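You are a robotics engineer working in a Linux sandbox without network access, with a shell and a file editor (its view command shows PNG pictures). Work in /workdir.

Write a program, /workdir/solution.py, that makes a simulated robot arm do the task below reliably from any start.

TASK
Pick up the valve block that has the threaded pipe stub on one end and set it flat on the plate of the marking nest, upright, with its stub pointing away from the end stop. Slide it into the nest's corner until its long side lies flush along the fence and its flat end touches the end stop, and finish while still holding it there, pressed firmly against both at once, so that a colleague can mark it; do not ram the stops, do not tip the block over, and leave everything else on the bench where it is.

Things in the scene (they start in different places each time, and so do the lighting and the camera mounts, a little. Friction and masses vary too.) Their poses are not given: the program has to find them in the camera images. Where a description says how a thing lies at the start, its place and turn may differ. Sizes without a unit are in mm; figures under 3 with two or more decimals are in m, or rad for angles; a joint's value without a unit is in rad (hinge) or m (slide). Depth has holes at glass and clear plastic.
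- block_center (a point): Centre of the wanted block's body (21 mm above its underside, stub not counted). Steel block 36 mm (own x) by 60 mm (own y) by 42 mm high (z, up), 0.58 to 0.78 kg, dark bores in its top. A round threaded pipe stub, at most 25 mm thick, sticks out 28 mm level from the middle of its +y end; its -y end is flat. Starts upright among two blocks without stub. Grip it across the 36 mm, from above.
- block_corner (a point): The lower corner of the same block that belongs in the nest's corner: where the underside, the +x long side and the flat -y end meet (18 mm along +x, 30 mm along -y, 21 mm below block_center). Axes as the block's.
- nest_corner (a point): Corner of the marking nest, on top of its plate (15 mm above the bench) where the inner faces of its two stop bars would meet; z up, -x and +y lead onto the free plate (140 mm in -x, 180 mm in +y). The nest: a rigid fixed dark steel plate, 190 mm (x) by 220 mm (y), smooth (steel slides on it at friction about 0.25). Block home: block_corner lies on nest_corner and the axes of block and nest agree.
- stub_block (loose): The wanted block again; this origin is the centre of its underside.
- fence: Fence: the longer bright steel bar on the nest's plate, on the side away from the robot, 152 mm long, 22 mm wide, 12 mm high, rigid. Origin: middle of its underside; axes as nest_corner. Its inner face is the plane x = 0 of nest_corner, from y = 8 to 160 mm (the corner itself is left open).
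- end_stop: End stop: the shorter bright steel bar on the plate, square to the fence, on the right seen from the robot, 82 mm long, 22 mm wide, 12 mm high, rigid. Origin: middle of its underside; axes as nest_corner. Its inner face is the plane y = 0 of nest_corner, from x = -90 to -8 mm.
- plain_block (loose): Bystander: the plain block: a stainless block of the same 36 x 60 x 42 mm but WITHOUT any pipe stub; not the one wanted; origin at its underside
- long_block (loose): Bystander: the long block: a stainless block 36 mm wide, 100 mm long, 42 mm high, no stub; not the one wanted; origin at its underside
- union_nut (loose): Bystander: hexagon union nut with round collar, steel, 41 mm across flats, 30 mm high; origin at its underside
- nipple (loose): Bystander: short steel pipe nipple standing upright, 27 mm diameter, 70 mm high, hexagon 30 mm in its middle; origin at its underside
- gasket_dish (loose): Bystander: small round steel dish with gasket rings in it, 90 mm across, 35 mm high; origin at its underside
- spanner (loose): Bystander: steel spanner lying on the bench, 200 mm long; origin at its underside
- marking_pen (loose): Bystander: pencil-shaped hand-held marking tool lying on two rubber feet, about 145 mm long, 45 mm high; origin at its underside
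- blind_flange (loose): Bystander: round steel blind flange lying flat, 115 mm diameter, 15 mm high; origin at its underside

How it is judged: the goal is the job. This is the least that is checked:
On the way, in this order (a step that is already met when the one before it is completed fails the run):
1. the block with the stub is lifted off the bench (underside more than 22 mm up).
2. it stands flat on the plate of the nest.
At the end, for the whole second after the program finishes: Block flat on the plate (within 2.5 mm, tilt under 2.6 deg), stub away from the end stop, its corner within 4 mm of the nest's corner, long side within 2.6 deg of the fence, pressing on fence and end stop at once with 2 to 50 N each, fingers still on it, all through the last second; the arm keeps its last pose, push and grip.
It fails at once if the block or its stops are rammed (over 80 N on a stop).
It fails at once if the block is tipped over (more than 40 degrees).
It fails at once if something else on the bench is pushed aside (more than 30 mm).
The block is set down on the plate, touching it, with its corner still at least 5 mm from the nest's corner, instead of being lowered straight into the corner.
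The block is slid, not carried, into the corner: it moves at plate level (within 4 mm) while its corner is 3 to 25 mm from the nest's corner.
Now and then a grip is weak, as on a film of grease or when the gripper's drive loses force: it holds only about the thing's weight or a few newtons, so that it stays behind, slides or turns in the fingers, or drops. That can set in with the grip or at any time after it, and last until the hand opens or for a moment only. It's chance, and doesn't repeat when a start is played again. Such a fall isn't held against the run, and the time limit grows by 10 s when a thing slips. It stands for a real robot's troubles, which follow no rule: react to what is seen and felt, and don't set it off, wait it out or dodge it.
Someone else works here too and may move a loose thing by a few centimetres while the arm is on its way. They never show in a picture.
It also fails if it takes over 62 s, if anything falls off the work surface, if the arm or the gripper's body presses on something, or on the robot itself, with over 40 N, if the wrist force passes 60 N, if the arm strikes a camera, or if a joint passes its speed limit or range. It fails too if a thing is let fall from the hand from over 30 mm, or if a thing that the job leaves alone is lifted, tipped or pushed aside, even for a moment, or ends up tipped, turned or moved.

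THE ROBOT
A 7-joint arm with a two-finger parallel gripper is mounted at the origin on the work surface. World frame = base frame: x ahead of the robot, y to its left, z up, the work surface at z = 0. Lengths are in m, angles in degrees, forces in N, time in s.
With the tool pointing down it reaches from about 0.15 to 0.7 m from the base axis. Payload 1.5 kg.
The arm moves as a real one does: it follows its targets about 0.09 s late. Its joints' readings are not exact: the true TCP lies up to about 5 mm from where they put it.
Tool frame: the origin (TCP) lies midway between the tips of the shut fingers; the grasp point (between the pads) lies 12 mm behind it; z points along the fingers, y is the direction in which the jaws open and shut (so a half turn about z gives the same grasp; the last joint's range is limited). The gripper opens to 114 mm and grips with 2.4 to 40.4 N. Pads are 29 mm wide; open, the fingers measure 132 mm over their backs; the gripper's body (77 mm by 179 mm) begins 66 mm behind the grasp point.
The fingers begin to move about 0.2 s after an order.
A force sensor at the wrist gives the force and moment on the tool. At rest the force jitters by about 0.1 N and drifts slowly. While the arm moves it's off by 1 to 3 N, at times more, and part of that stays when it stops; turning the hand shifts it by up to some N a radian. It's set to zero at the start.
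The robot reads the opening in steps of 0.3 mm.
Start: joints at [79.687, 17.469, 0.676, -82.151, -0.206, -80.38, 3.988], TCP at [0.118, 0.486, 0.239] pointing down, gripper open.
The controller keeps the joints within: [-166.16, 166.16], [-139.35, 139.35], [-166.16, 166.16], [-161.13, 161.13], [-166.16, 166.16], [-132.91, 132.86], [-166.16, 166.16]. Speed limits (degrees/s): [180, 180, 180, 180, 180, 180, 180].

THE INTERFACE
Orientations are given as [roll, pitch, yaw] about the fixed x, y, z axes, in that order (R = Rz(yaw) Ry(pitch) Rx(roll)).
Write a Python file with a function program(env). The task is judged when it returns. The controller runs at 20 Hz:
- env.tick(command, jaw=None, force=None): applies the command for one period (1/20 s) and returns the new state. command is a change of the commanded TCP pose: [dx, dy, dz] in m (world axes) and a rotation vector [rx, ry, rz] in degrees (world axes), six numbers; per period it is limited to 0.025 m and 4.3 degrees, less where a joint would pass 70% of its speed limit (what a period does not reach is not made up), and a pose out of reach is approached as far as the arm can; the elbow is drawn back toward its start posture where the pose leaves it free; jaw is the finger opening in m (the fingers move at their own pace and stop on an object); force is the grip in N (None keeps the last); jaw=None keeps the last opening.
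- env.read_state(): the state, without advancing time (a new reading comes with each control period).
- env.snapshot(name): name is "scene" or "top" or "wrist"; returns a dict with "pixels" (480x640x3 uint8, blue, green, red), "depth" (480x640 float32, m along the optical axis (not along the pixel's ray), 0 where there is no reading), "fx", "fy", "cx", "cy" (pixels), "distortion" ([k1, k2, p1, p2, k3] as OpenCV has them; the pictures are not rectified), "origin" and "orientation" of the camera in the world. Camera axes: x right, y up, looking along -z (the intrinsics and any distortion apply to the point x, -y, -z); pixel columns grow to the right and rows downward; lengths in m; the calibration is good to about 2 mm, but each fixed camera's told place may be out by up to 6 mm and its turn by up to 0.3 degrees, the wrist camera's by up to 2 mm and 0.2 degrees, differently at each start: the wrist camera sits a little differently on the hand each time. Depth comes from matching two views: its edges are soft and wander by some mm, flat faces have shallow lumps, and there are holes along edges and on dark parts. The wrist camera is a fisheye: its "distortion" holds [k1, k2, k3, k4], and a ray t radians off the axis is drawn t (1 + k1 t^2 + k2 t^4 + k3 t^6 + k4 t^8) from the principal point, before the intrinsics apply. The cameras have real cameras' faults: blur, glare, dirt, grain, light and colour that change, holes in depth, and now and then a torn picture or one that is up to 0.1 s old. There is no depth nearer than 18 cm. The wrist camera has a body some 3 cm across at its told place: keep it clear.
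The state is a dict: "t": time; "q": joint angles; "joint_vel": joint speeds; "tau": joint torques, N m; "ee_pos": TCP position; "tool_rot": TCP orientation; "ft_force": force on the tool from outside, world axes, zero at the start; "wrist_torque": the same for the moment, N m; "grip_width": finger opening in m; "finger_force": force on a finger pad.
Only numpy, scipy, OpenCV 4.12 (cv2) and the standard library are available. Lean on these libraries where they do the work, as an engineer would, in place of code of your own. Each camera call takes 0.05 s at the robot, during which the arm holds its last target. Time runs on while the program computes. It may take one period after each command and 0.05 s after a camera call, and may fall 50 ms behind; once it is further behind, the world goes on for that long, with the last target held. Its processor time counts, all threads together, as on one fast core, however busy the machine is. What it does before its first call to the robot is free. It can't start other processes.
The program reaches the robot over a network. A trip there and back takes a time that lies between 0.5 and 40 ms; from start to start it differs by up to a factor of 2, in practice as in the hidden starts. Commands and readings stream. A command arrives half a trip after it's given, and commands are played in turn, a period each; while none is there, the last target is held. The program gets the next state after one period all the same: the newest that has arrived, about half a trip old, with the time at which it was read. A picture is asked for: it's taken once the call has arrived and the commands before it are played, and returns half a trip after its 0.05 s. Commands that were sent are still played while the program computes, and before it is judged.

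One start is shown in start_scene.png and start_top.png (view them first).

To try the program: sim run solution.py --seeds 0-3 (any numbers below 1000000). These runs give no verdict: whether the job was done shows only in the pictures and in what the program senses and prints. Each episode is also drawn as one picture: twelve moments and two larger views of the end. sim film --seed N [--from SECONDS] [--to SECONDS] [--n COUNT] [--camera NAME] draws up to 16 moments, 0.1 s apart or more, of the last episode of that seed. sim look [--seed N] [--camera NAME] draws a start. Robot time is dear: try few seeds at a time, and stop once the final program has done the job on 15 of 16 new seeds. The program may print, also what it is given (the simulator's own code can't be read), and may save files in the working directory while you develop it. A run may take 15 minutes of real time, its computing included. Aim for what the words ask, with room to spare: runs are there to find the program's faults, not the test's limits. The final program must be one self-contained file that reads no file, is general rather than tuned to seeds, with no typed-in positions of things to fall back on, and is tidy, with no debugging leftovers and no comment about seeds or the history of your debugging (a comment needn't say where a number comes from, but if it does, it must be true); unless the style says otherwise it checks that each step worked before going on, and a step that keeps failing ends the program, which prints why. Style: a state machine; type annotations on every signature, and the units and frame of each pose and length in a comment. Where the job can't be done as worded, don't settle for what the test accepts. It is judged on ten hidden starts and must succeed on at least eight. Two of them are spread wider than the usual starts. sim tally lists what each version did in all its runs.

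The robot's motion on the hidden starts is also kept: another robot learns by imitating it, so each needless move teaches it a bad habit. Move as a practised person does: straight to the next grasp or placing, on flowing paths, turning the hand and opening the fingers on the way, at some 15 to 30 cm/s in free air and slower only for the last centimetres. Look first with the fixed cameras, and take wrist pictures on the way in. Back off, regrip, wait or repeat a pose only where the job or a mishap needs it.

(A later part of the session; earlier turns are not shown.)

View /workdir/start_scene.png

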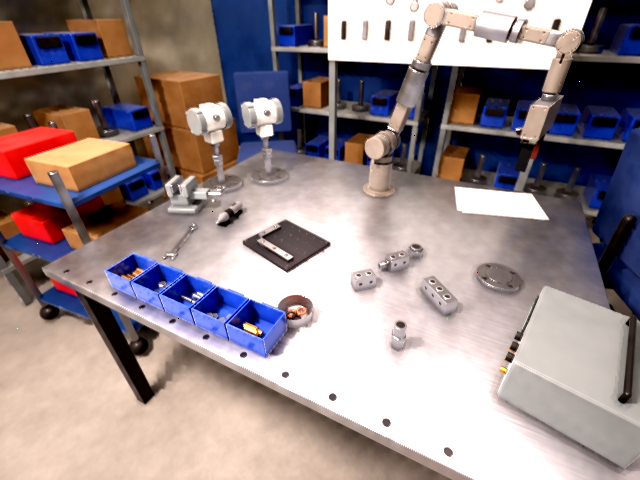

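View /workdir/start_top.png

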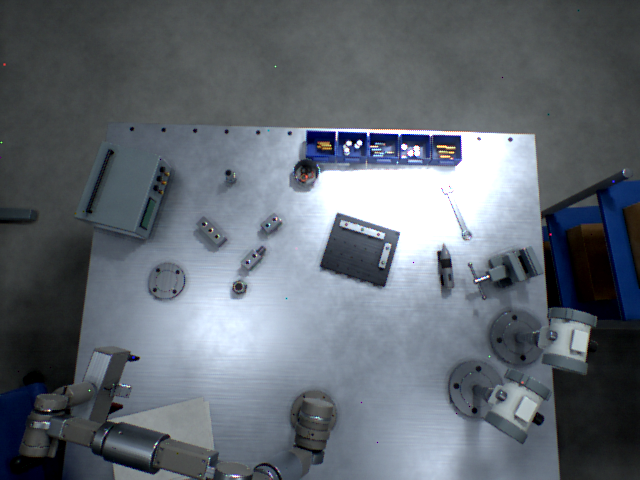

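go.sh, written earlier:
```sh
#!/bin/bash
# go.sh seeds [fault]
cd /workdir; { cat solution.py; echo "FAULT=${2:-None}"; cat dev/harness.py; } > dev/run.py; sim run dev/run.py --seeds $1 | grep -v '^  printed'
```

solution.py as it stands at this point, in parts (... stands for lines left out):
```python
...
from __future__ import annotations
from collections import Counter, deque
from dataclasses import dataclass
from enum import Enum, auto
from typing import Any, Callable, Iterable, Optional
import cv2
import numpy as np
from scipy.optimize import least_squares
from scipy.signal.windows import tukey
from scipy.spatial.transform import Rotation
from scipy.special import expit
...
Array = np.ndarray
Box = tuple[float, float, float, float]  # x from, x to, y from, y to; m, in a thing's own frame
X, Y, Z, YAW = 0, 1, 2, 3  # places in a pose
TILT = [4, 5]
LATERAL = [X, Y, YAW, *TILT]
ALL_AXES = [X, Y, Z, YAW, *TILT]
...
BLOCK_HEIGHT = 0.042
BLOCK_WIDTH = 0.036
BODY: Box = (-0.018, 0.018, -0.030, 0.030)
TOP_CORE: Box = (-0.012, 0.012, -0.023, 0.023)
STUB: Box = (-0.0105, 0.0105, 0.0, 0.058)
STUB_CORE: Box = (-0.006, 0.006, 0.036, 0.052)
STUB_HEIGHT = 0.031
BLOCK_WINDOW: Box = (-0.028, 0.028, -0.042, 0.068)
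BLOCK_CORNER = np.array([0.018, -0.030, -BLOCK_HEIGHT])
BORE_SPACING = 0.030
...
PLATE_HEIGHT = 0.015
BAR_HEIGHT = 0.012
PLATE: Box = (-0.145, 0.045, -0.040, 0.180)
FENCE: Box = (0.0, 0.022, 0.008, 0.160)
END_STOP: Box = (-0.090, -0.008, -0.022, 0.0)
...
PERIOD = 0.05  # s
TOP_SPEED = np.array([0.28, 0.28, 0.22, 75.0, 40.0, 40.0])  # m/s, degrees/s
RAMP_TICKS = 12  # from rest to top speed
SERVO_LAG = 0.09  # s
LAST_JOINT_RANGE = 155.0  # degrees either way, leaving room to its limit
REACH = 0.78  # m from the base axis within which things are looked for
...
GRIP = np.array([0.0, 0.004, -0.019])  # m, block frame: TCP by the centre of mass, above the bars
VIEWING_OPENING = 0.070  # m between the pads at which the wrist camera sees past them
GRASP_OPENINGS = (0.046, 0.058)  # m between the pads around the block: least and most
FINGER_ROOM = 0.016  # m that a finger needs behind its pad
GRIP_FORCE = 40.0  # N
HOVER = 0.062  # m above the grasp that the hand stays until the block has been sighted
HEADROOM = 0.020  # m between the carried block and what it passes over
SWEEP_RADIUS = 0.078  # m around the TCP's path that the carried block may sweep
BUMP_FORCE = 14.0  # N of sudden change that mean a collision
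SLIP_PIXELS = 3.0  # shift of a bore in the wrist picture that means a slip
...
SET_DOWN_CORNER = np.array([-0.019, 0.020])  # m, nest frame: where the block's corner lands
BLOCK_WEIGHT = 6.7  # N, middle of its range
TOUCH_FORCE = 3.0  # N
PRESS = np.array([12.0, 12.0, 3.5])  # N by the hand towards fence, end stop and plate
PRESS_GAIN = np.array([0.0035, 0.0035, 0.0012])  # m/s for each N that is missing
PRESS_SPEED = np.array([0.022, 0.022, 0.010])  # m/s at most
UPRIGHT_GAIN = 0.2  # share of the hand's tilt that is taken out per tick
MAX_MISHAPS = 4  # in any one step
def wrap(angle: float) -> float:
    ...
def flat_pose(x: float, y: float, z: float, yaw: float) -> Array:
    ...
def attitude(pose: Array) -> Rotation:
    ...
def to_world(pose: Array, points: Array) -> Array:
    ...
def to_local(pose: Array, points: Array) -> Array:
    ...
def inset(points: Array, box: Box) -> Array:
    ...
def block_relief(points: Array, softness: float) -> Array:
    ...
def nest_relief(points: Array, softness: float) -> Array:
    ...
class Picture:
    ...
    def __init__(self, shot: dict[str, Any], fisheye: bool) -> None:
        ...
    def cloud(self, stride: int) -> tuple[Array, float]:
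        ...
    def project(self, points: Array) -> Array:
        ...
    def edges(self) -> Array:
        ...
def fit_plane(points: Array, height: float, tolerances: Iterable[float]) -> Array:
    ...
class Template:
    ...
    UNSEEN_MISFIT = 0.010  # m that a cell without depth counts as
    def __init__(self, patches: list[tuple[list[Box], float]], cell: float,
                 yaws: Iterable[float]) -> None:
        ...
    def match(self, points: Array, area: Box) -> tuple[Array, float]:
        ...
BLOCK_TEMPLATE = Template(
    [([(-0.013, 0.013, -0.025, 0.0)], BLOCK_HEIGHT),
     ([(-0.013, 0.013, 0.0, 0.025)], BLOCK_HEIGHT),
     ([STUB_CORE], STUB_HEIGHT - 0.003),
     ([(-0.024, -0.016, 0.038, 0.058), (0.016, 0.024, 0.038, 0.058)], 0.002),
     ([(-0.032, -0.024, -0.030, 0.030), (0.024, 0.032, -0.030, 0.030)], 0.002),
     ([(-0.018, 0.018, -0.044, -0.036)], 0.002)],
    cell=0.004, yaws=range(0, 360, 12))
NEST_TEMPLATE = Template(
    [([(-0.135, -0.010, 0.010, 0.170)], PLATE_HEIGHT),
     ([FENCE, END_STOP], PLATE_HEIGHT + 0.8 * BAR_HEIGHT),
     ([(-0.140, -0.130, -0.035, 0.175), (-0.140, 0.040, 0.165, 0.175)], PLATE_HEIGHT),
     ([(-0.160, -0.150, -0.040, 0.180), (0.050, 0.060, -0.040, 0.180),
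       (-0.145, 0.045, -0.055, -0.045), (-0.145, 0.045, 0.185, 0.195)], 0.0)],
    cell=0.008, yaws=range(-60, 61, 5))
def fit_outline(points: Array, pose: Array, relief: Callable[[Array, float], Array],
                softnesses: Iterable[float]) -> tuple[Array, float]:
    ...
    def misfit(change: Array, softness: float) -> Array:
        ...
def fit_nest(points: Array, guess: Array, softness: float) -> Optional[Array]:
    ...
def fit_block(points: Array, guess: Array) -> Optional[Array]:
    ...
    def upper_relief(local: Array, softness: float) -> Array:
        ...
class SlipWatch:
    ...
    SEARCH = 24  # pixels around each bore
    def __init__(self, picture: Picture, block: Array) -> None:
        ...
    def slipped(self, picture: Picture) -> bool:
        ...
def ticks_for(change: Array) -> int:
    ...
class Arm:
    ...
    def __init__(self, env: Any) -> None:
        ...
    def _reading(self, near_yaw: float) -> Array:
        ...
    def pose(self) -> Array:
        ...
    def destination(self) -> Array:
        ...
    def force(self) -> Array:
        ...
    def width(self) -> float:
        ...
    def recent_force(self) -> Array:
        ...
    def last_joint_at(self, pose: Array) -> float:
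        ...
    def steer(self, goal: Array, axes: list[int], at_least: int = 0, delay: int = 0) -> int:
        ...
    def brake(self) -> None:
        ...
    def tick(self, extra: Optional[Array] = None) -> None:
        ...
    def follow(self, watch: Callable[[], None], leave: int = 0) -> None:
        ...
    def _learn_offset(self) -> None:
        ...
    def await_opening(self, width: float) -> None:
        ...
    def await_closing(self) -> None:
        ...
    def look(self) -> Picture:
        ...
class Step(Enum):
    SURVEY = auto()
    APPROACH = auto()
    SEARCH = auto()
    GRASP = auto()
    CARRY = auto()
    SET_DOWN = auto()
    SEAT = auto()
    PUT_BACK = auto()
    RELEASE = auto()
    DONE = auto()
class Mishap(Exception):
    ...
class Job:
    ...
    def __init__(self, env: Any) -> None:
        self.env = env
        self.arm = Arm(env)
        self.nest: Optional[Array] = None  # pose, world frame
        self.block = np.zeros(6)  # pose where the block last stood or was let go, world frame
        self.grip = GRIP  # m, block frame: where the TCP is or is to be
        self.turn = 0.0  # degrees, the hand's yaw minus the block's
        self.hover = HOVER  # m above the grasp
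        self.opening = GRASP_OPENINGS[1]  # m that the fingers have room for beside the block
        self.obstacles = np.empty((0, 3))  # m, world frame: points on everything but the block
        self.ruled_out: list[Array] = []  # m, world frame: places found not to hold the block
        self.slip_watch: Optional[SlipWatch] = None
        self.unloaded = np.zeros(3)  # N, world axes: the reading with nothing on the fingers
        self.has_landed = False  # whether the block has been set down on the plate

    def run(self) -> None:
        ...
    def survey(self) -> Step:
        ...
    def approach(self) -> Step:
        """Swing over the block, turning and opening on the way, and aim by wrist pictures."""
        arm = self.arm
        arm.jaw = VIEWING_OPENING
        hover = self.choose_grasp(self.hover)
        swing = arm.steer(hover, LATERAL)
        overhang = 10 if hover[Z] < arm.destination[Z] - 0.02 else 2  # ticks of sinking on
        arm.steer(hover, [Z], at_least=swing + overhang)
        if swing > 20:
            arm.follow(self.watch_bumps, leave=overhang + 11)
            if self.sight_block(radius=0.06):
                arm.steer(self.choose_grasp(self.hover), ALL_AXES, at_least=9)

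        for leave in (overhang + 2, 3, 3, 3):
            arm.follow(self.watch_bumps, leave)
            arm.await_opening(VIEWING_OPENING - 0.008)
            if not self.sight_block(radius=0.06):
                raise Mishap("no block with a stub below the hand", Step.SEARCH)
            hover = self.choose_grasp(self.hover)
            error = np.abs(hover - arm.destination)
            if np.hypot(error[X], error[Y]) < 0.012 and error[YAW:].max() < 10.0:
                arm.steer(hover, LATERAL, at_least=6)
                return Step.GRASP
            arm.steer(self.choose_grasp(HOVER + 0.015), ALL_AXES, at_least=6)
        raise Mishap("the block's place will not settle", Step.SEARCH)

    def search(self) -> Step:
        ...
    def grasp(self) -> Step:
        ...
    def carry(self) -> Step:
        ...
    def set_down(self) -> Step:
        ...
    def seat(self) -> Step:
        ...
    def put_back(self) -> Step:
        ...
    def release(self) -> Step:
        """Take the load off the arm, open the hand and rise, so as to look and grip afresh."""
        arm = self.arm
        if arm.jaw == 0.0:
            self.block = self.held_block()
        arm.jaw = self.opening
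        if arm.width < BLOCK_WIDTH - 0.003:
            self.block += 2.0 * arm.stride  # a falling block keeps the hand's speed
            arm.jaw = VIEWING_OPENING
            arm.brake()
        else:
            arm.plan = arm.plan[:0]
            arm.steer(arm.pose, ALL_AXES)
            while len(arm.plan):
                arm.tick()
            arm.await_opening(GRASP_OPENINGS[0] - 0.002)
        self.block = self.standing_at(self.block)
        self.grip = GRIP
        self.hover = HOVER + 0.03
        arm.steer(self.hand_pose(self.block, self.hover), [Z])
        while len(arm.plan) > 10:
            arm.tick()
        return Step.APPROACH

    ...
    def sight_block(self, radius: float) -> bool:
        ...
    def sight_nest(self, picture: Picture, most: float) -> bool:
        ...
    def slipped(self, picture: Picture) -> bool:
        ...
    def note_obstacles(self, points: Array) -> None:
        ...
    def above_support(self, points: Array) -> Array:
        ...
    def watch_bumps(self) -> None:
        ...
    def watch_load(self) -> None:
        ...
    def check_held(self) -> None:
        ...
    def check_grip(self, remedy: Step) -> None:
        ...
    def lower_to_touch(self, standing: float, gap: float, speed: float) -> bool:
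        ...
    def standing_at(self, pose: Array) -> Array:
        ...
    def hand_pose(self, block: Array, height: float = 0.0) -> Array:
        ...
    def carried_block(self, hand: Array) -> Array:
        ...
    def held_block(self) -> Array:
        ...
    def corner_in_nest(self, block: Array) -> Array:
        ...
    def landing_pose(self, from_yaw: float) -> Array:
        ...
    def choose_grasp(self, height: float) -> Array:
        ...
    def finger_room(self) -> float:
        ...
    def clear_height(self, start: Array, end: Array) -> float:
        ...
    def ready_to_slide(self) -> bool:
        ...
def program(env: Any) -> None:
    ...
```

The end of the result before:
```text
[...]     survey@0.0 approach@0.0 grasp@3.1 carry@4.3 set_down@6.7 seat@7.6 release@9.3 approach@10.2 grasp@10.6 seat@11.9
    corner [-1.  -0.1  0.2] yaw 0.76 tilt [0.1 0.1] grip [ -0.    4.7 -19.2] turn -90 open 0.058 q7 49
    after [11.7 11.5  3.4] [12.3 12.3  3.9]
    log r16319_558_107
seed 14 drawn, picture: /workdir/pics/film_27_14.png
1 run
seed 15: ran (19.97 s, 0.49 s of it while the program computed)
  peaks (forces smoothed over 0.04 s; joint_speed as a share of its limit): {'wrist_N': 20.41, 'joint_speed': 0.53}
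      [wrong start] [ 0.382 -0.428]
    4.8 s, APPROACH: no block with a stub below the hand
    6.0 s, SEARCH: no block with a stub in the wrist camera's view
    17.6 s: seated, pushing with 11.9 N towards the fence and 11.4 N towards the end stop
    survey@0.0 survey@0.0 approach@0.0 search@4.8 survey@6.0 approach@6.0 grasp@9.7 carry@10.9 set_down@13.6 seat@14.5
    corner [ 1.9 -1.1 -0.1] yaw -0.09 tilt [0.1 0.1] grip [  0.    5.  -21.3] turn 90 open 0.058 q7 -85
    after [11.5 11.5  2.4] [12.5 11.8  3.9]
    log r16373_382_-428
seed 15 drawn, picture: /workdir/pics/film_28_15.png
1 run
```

```bash
cd /workdir; python3 dev/show.py 16233 5.6 9.6 2;  cp pics/a.png pics/b.png; python3 dev/show.py 16319 2.2 8 2 | cut -c1-100; sim film --seed 12 --from 5.6 --to 9.4 --n 12 --camera scene; sim tally | tail -9
```

View /workdir/pics/b.png

```text
5.62 carry  v 27 [-41.8 271.6  86.2] [126.2  -0.1  -0.0] F [-0.6 -0.8 -8.5] off [ 2.9 -1.4  2.8] 35.7 40
5.72 carry  v 27 [-42.0 244.6  86.2] [124.0  -0.1  -0.0] F [-0.2 -1.0 -7.2] off [ 2.8 -1.5  2.9] 35.7 40
5.82 carry  v 27 [-42.0 217.4  86.6] [121.8  -0.1  -0.1] F [ 0.3  0.3 -3.7] off [ 2.8 -1.6  2.9] 36.0 2
5.92 carry  v 28 [-41.3 189.5  87.9] [119.5  -0.2  -0.2] F [0.0 0.1 0.6] off [ 2.7 -1.6  2.9] 28.1 0
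6.02 releas v 28 [-39.6 161.4  89.4] [117.3  -0.2  -0.7] F [ 0.0 -0.8 -0.2] off [ 2.7 -1.6  2.9] 6.5 0
6.12 releas v 16 [-42.8 140.5  91.5] [115.2  -0.7  -0.6] F [-1.2 -2.8  1.0] off [ 2.7 -1.6  2.9] 0.7 0
6.22 approa v  6 [-41.5 142.1  94.5] [115.2  -0.1  -0.3] F [-0.1  0.3  1.2] off [ 2.7 -1.7  2.9] 6.9 0
6.32 approa v  9 [-41.2 146.6 100.4] [115.7  -0.1  -0.0] F [-0.7 -0.9 -1.0] off [ 2.6 -1.8  2.9] 17.5 0
6.42 approa v 15 [-40.7 154.2 112.1] [116.4  -0.0  -0.0] F [-0.1 -0.9 -1.2] off [ 2.6 -1.8  2.8] 28.8 0
6.52 approa v 13 [-40.2 163.2 122.5] [117.2  -0.0  -0.0] F [-0.3 -0.8  0.1] off [ 2.6 -1.9  2.8] 40.1 0
6.62 approa v  4 [-39.4 166.9 127.8] [117.8   0.0  -0.1] F [ 0.6 -0.3  0.2] off [ 2.6 -1.9  2.8] 51.4 0
6.72 approa v  1 [-39.7 165.9 129.0] [117.7  -0.0  -0.1] F [ 0.1 -0.6  0.5] off [ 2.6 -1.9  2.8] 62.8 0
6.88 approa v  1 [-40.0 165.2 129.1] [117.5  -0.0  -0.1] F [ 0.4 -0.3 -0.0] off [ 2.6 -1.9  2.8] 69.6 0
6.97 approa v  2 [-39.2 164.4 129.6] [117.3  -0.0  -0.3] F [ 0.7 -0.2  0.2] off [ 2.6 -1.7  2.7] 70.0 0
7.08 approa v  2 [-38.7 164.1 128.2] [116.5  -0.3  -0.7] F [ 1.3 -2.7  0.7] off [ 2.7 -1.5  2.7] 70.0 0
7.17 approa v 15 [-40.5 176.6 123.1] [115.4  -0.1  -0.4] F [-1.2 -0.4  0.4] off [ 2.7 -1.5  2.7] 70.0 0
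7.28 approa v 19 [-40.9 193.3 116.2] [114.0  -0.1  -0.2] F [-1.4 -0.9 -0.2] off [ 2.8 -1.6  2.7] 70.0 0
7.38 approa v 20 [-40.4 211.7 109.0] [112.7   0.0  -0.2] F [-0.0 -0.7  0.7] off [ 2.8 -1.5  2.6] 70.0 0
7.53 approa v  9 [-40.2 229.9 102.0] [111.5   0.1  -0.1] F [ 0.1 -0.3  0.0] off [ 2.8 -1.3  2.6] 70.0 0
7.63 grasp  v  3 [-40.1 231.6 100.4] [110.9   0.0  -0.3] F [ 0.1 -0.5  0.8] off [ 2.9 -1.3  2.6] 70.0 0
7.73 grasp  v  2 [-41.3 232.7  98.5] [110.6  -0.0  -0.2] F [ 0.1 -0.2  0.5] off [ 2.9 -1.3  2.6] 70.0 0
7.83 grasp  v  4 [-41.3 231.2  95.4] [110.2  -0.1  -0.5] F [-0.0 -0.6  1.1] off [ 2.9 -1.3  2.5] 63.8 0
7.93 grasp  v 12 [-41.3 231.1  84.9] [110.0  -0.0  -0.6] F [ 0.4 -0.2  1.2] off [ 2.9 -1.4  2.6] 58.7 0
8.03 grasp  v 16 [-41.5 231.6  69.6] [110.1  -0.0  -0.5] F [-0.0 -0.8 -0.7] off [ 2.9 -1.4  2.6] 58.0 0
8.13 grasp  v 16 [-41.7 231.9  53.5] [110.1  -0.1  -0.4] F [-1.1 -0.4 -0.5] off [ 2.9 -1.4  2.7] 58.0 0
8.23 grasp  v 13 [-41.9 232.0  39.4] [110.1  -0.1  -0.3] F [ 1.2  0.2 -1.0] off [ 3.0 -1.5  2.7] 58.0 0
8.33 grasp  v  9 [-42.0 232.3  29.3] [110.1  -0.0  -0.3] F [-0.2 -0.7 -0.9] off [ 3.0 -1.5  2.7] 58.0 0
8.43 grasp  v  4 [-41.9 232.5  24.3] [110.1  -0.0  -0.2] F [ 0.2 -0.6  0.1] off [ 3.0 -1.5  2.8] 58.0 0
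8.53 grasp  v  1 [-41.7 232.6  23.0] [110.2  -0.0  -0.2] F [ 0.0 -0.4 -0.0] off [ 3.0 -1.5  2.8] 51.8 0
8.63 grasp  v  0 [-41.6 232.7  22.9] [110.2  -0.0  -0.2] F [ 0.1 -0.3  0.2] off [ 3.0 -1.5  2.8] 41.2 0
8.73 grasp  v  0 [-41.5 232.8  22.8] [110.2  -0.0  -0.2] F [ 0.2 -0.3  0.8] off [ 3.0 -1.5  2.8] 35.7 40
8.89 carry  v  0 [-41.5 232.8  22.7] [110.2  -0.0  -0.2] F [-0.3 -0.1  3.5] off [ 3.0 -1.5  2.8] 35.7 40
8.99 carry  v  0 [-41.5 232.8  22.7] [110.2  -0.1  -0.2] F [-0.5 -0.1  4.2] off [ 3.1 -1.5  2.8] 35.7 40
9.09 carry  v  0 [-41.6 232.8  22.8] [110.2  -0.0  -0.2] F [ 1.6 -1.6 -6.4] off [ 3.1 -1.5  2.8] 35.7 40
9.19 carry  v 12 [-48.8 235.2  27.6] [110.3  -0.0   1.0] F [-0.8 -0.6 -8.1] off [ 3.1 -1.4  2.9] 35.7 40
9.29 carry  v 17 [-47.7 234.5  41.1] [110.0  -0.1   0.8] F [ 0.2  0.2 -7.7] off [ 3.0 -1.2  2.9] 35.7 40
9.39 carry  v 17 [-42.0 232.4  57.8] [110.3  -0.0  -0.1] F [ 1.1 -0.5 -5.6] off [ 2.9 -1.3  2.9] 35.7 40
9.56 carry  v  6 [-43.9 228.4  71.8] [110.4   0.0   0.4] F [ 0.7  0.3 -7.3] off [ 2.9 -1.3  2.8] 35.7 40
2.23 approa v 28 [-15.6 595.8 154.7] [52.5 -0.1 -0.0] F [-0.2  0.7  0.8] off [1.1 0.6 3.0] 70.0 0
2.33 approa v 28 [ -0.2 573.6 149.1] [50.8 -0.1 -0.0] F [-2.2  1.1  0.9] off [1.1 0.5 3.0] 70.0 0
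2.42 approa v 28 [ 15.1 551.1 143.5] [49.2 -0.1 -0.1] F [-0.7  1.3 -0.5] off [1.0 0.4 3.0] 70.0 0
2.52 approa v 29 [ 30.5 527.4 138.0] [47.4 -0.2 -0.1] F [0.7 1.1 0.8] off [0.9 0.3 3.0] 70.0 0
2.68 approa v  6 [ 45.4 499.1 132.3] [45.0 -0.2  0.2] F [-3.5  2.0  0.9] off [0.9 0.2 3.0] 70.0 0
2.78 approa v 22 [ 62.4 487.7 126.6] [44.3  0.0 -0.4] F [ 0.4 -0.4  1.5] off [0.8 0.1 3.1] 70.0 0
2.88 approa v 25 [ 73.5 465.9 120.9] [42.4 -0.1 -0.4] F [ 0.4 -0.1 -0.2] off [0.7 0.2 3.2] 70.0 0
2.98 approa v 12 [ 80.8 453.8 115.1] [41.9 -0.1 -0.3] F [-1.4  0.3  0.3] off [ 0.9 -0.1  3.1] 70.0 0
3.14 approa v  6 [ 86.8 448.2 106.4] [41.5 -0.1 -0.3] F [ 0.4 -0.1 -0.3] off [ 1.1 -0.4  3.1] 70.0 0
3.24 grasp  v  4 [ 87.8 449.3 106.6] [41.7 -0.1 -0.1] F [-1.3  0.6 -0.1] off [ 1.1 -0.4  3.1] 70.0 0
3.34 grasp  v  8 [ 91.6 449.6 100.6] [42.2 -0.0 -0.8] F [ 1.6 -0.6  1.2] off [ 1.3 -0.5  3.0] 70.0 0
3.44 grasp  v 13 [ 86.2 450.2  89.7] [42.6 -0.1 -0.0] F [-0.4  1.1  1.0] off [ 1.7 -0.6  3.0] 63.8 0
3.54 grasp  v 15 [ 85.6 447.7  75.5] [42.7 -0.1 -0.1] F [-0.0 -0.2 -0.1] off [ 1.6 -0.3  3.0] 58.7 0
3.64 grasp  v 16 [ 85.1 445.9  59.6] [42.5 -0.2 -0.0] F [-0.5  1.2 -1.3] off [ 1.7 -0.3  3.0] 58.0 0
3.74 grasp  v 15 [ 84.8 445.1  44.2] [42.5 -0.2  0.0] F [ 0.7 -0.3 -0.5] off [ 1.8 -0.4  3.0] 58.0 0
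3.84 grasp  v 11 [ 84.7 445.5  32.1] [42.5 -0.2  0.0] F [ 0.5  0.6 -0.8] off [ 2.0 -0.4  3.0] 58.0 0
3.94 grasp  v  6 [ 84.6 445.7  24.9] [42.5 -0.2  0.0] F [ 0.5  0.7 -0.5] off [ 2.0 -0.5  2.9] 58.0 0
4.04 grasp  v  1 [ 84.8 445.9  22.6] [42.5 -0.2 -0.0] F [ 0.4 -0.0  0.1] off [ 2.1 -0.5  2.9] 56.3 0
4.14 grasp  v  1 [ 85.1 446.0  21.9] [42.5 -0.2 -0.0] F [-0.2  0.2  0.0] off [ 2.1 -0.5  2.9] 46.6 0
4.24 grasp  v  1 [ 84.9 446.1  21.3] [42.5 -0.2  0.0] F [-0.3  0.6  4.8] off [ 2.1 -0.5  2.9] 36.0 3
4.34 grasp  v  0 [ 84.8 446.1  21.2] [42.5 -0.2  0.1] F [-0.2  0.5  4.3] off [ 2.1 -0.5  2.9] 36.0 4
4.50 carry  v  0 [ 84.8 446.1  21.2] [42.4 -0.2  0.1] F [0.2 0.2 3.6] off [ 2.1 -0.5  2.9] 36.0 5
4.60 carry  v  0 [ 84.8 446.1  21.3] [42.4 -0.2  0.0] F [ 0.0 -0.1 -4.2] off [ 2.2 -0.5  2.8] 36.0 5
4.70 carry  v  7 [ 81.4 447.4  24.0] [42.6 -0.2  0.5] F [-0.3  0.5 -8.9] off [ 2.3 -0.6  2.7] 36.0 5
4.80 carry  v 13 [ 76.7 448.2  34.0] [42.7 -0.4  1.2] F [-2.5  1.9 -8.4] off [ 2.3 -0.6  2.5] 36.0 5
4.90 carry  v 18 [ 81.4 447.9  49.8] [42.6 -0.2  0.4] F [-1.4  1.2 -7.4] off [ 2.1 -0.6  2.4] 36.0 5
5.07 carry  v 12 [ 83.4 442.5  71.5] [41.3 -0.2 -0.1] F [ 0.4 -1.2 -6.6] off [ 2.2 -0.7  2.2] 36.0 5
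5.17 carry  v  8 [ 81.1 437.8  75.3] [39.4 -0.1  0.0] F [ 1.3  1.0 -7.4] off [ 2.2 -0.7  2.2] 36.0 5
5.27 carry  v 17 [ 78.0 424.9  80.4] [35.0  0.0 -0.0] F [-0.6  1.1 -8.4] off [ 2.3 -0.7  2.2] 36.0 5
5.37 carry  v 23 [ 74.2 403.5  83.4] [29.3 -0.1 -0.3] F [ 1.6 -0.3 -7.0] off [ 2.5 -0.7  2.2] 36.0 5
5.47 carry  v 26 [ 67.2 379.5  84.1] [22.3 -0.2 -0.3] F [-2.0 -0.1 -8.4] off [ 2.7 -0.8  2.2] 36.0 5
5.57 carry  v 27 [ 58.8 354.5  85.5] [14.8 -0.2 -0.2] F [ 2.2 -0.7 -7.3] off [ 2.8 -0.8  2.3] 36.0 5
5.67 carry  v 26 [ 50.8 329.5  86.9] [ 7.2 -0.2 -0.4] F [-0.7 -0.7 -7.1] off [ 2.9 -0.8  2.4] 36.0 5
5.77 carry  v 26 [ 42.3 305.0  86.1] [-0.4 -0.2 -0.3] F [-0.2  1.3 -5.8] off [ 3.0 -0.8  2.5] 36.0 5
5.87 carry  v 25 [ 33.3 281.1  86.0] [-7.9 -0.2 -0.1] F [-0.7  2.6 -8.7] off [ 3.0 -0.9  2.6] 36.0 5
5.97 carry  v 25 [ 25.1 257.1  86.0] [-15.4  -0.2   0.1] F [-1.6  1.9 -7.3] off [ 3.0 -0.9  2.7] 36.
6.07 carry  v 26 [ 18.1 232.5  86.0] [-22.8  -0.2   0.1] F [ 1.0 -0.2 -6.4] off [ 2.9 -0.9  2.8] 36.
6.17 carry  v 26 [ 11.2 207.6  86.0] [-30.2  -0.2   0.0] F [ 1.7  1.5 -8.5] off [ 2.9 -0.9  2.8] 36.
6.27 carry  v 26 [  4.2 182.7  86.0] [-37.6  -0.3  -0.1] F [ 0.3  2.6 -8.2] off [ 2.9 -0.9  2.9] 36.
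6.37 carry  v 26 [ -3.1 157.9  86.0] [-45.0  -0.3  -0.1] F [-1.4  1.2 -7.7] off [ 2.9 -0.9  3.0] 36.
6.47 carry  v 26 [-10.8 133.4  86.0] [-52.5  -0.3  -0.0] F [ 0.6  2.4 -6.5] off [ 2.9 -1.0  3.0] 36.
6.57 carry  v 25 [-18.3 109.1  86.0] [-59.7  -0.3   0.0] F [ 1.1  0.3 -6.4] off [ 2.9 -1.0  3.0] 36.
6.72 carry  v 23 [-32.2  75.0  86.4] [-67.9  -1.0   0.3] F [-0.9 -2.9 -8.3] off [ 2.9 -1.0  3.0] 36.
6.83 set_do v  2 [-34.2  71.9  86.3] [-71.5   0.1   0.4] F [ 0.7  4.2 -9.0] off [ 2.9 -1.0  3.0] 36.
6.92 set_do v 11 [-33.7  61.7  84.6] [-73.7  -0.1   0.1] F [ 2.0  1.5 -7.6] off [ 2.9 -1.0  3.0] 36.
7.03 set_do v 11 [-36.7  52.2  78.5] [-74.9  -0.3   0.1] F [ 0.7  1.2 -7.1] off [ 2.9 -1.0  3.0] 36.
7.12 set_do v 11 [-39.2  48.4  68.3] [-74.9  -0.5   0.4] F [-1.7 -1.2 -6.9] off [ 2.9 -1.0  3.0] 36.
7.22 set_do v 14 [-34.1  51.0  55.1] [-75.2  -0.2   0.0] F [ 2.0 -0.2 -8.2] off [ 2.9 -1.0  3.0] 36.
7.33 set_do v 11 [-33.4  56.3  45.0] [-74.6   0.2   0.5] F [ 0.8  2.1 -7.3] off [ 2.9 -1.0  3.0] 36.
7.42 set_do v  5 [-34.8  56.7  39.5] [-74.6   0.2   0.7] F [ 0.1  0.8 -8.3] off [ 2.9 -1.0  3.0] 36.
7.53 set_do v  4 [-35.2  52.9  37.3] [-74.8  -0.2   0.5] F [-0.1  0.8 -7.5] off [ 2.9 -1.0  3.0] 36.
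7.62 set_do v  1 [-35.5  51.4  36.5] [-74.5  -0.2   0.4] F [0.4 2.0 2.9] off [ 2.9 -1.0  3.0] 36.0 5
7.72 seat   v  0 [-35.5  51.4  36.4] [-74.5  -0.3   0.5] F [0.1 0.9 3.9] off [ 2.9 -1.0  3.0] 36.0 5
7.83 seat   v  0 [-35.6  51.5  36.3] [-74.6  -0.0   0.4] F [-0.5  2.0  5.6] off [ 2.9 -1.0  3.0] 36.
7.92 seat   v  0 [-35.5  51.4  36.2] [-74.7   0.2   0.5] F [-1.4  3.8  8.7] off [ 2.9 -1.0  3.0] 36.
picture: /workdir/pics/part_0_12.png
version 7, dev/run.py: 1 runs, on seeds 8; peak wrist force 21 N, highest fall 0 mm, largest shift of a thing to be left alone 0 mm
version 8, dev/run.py: 1 runs, on seeds 9; peak wrist force 21 N, highest fall 25 mm, largest shift of a thing to be left alone 0 mm
version 9, dev/run.py: 1 runs, on seeds 10; peak wrist force 22 N, highest fall 0 mm, largest shift of a thing to be left alone 0 mm
version 10, dev/run.py: 1 runs, on seeds 11; peak wrist force 19 N, highest fall 23 mm, largest shift of a thing to be left alone 0 mm
version 11, dev/run.py: 1 runs, on seeds 12; peak wrist force 22 N, highest fall 20 mm, largest shift of a thing to be left alone 0 mm
version 12, dev/run.py: 1 runs, on seeds 13; peak wrist force 21 N, highest fall 0 mm, largest shift of a thing to be left alone 0 mm
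version 13, dev/run.py: 1 runs, on seeds 14; peak wrist force 22 N, highest fall 0 mm, largest shift of a thing to be left alone 0 mm
version 14, dev/run.py: 1 runs, on seeds 15; peak wrist force 20 N, highest fall 0 mm, largest shift of a thing to be left alone 0 mm
The program as it stands hasn't run.
```

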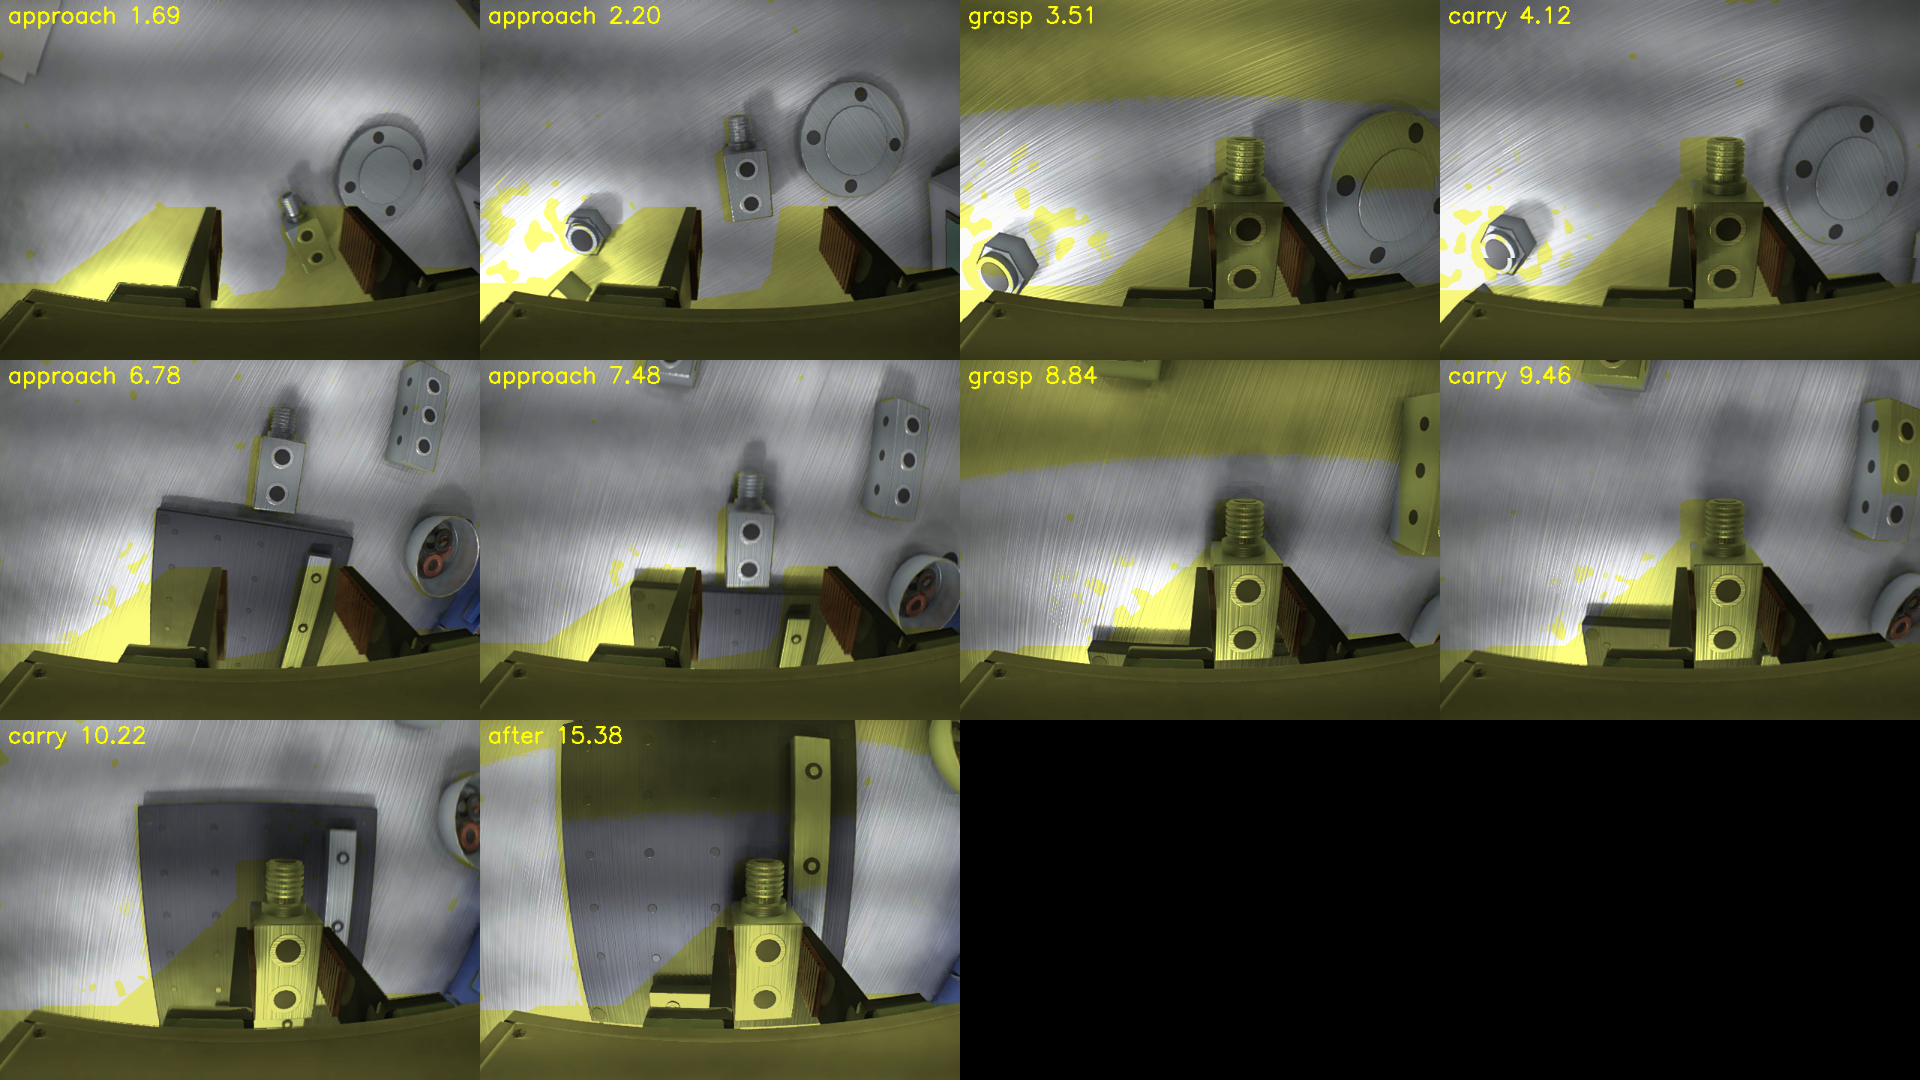

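```bash
cd /workdir; python3 - <<'E'
s=open('solution.py').read()
def rep(a,b,n=1):
    global s
    assert s.count(a)==n,(s.count(a),a)
    s=s.replace(a,b)
rep("self.sight_block(radius=0.06)","self.sight_block(self.doubt)",2)
rep("""        self.hover = HOVER  # m above the grasp
""","""        self.hover = HOVER  # m above the grasp from where to look for the block
        self.doubt = 0.06  # m that the block may be away from where it is thought to be
""")
rep("self.hover = HOVER + 0.03","self.hover, self.doubt = HOVER + 0.03, 0.10")
open('solution.py','w').write(s)
E
dev/go.sh 12 "('carry',0.08,2.4,999)"; dev/go.sh 16 "('carry',24,2.4,1)"; dev/go.sh 17 "('carry',5,2.4,3)"
```

```text
seed 12: ran (18.78 s, 0.19 s of it while the program computed)
  peaks (forces smoothed over 0.04 s; joint_speed as a share of its limit): {'wrist_N': 22.13, 'joint_speed': 0.53}
    3.9 s, CARRY: the block is out of the fingers
      [fault on] 8.72
    8.9 s, CARRY: the block is out of the fingers
    16.4 s: seated, pushing with 11.5 N towards the fence and 11.3 N towards the end stop
    survey@0.0 approach@0.0 grasp@2.2 carry@3.4 release@3.9 approach@4.1 grasp@4.8 carry@6.2 release@8.9 approach@9.1 grasp@10.4 carry@11.6 set_down@12.6 seat@13.6
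    corner [ 1.6  1.  -0.2] yaw 0.48 tilt [0.1 0.1] grip [  0.    4.6 -19.4] turn 90 open 0.058 q7 -120
    after [11.4 11.3  4.1] [11.6 11.5  4.4]
    log r16476_422_391
seed 12 drawn, picture: /workdir/pics/film_29_12.png
1 run
seed 16: ran (24.47 s, 0.14 s of it while the program computed)
  peaks (forces smoothed over 0.04 s; joint_speed as a share of its limit): {'wrist_N': 21.3, 'joint_speed': 0.51}; upsets: ['stub_block was moved 20 mm at 1.9 s']
      [fault on] 5.35
    6.6 s, CARRY: the block slipped on the way
    11.5 s, SEAT: the fingers slid on the block
    22.1 s: seated, pushing with 12.9 N towards the fence and 12.9 N towards the end stop
    survey@0.0 approach@0.0 grasp@2.9 carry@4.1 put_back@6.6 release@7.4 approach@8.2 grasp@8.6 seat@10.0 release@11.5 approach@12.4 grasp@12.8 carry@14.1 set_down@14.9 seat@16.0
    corner [ 1.1 -1.3  0.2] yaw -0.23 tilt [0.1 0.2] grip [  0.    5.2 -19.2] turn 90 open 0.058 q7 -96
    after [14.1 13.2  3.5] [14.9 13.4  3.8]
    log r16530_470_103
seed 16 drawn, picture: /workdir/pics/film_30_16.png
1 run
seed 17: ran (21.87 s, 0.18 s of it while the program computed)
  peaks (forces smoothed over 0.04 s; joint_speed as a share of its limit): {'wrist_N': 19.39, 'joint_speed': 0.27}
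      [fault on] 3.99
    4.6 s, CARRY: the block slipped while it was lifted
    14.8 s, SEAT: the fingers slid on the block
    19.5 s: seated, pushing with 12.0 N towards the fence and 11.6 N towards the end stop
    survey@0.0 approach@0.0 grasp@2.6 carry@3.7 put_back@4.6 release@5.8 approach@6.6 grasp@7.0 carry@8.3 set_down@11.3 seat@12.2 release@14.8 approach@15.7 grasp@16.1 seat@17.4
    corner [-2.6 -0.1  0.5] yaw 0.88 tilt [0. 0.] grip [ -0.    5.7 -19.8] turn -90 open 0.058 q7 64
    after [11.8 11.6  4.3] [12.  11.8  4.5]
    log r16588_510_359
seed 17 drawn, picture: /workdir/pics/film_31_17.png
1 run
```

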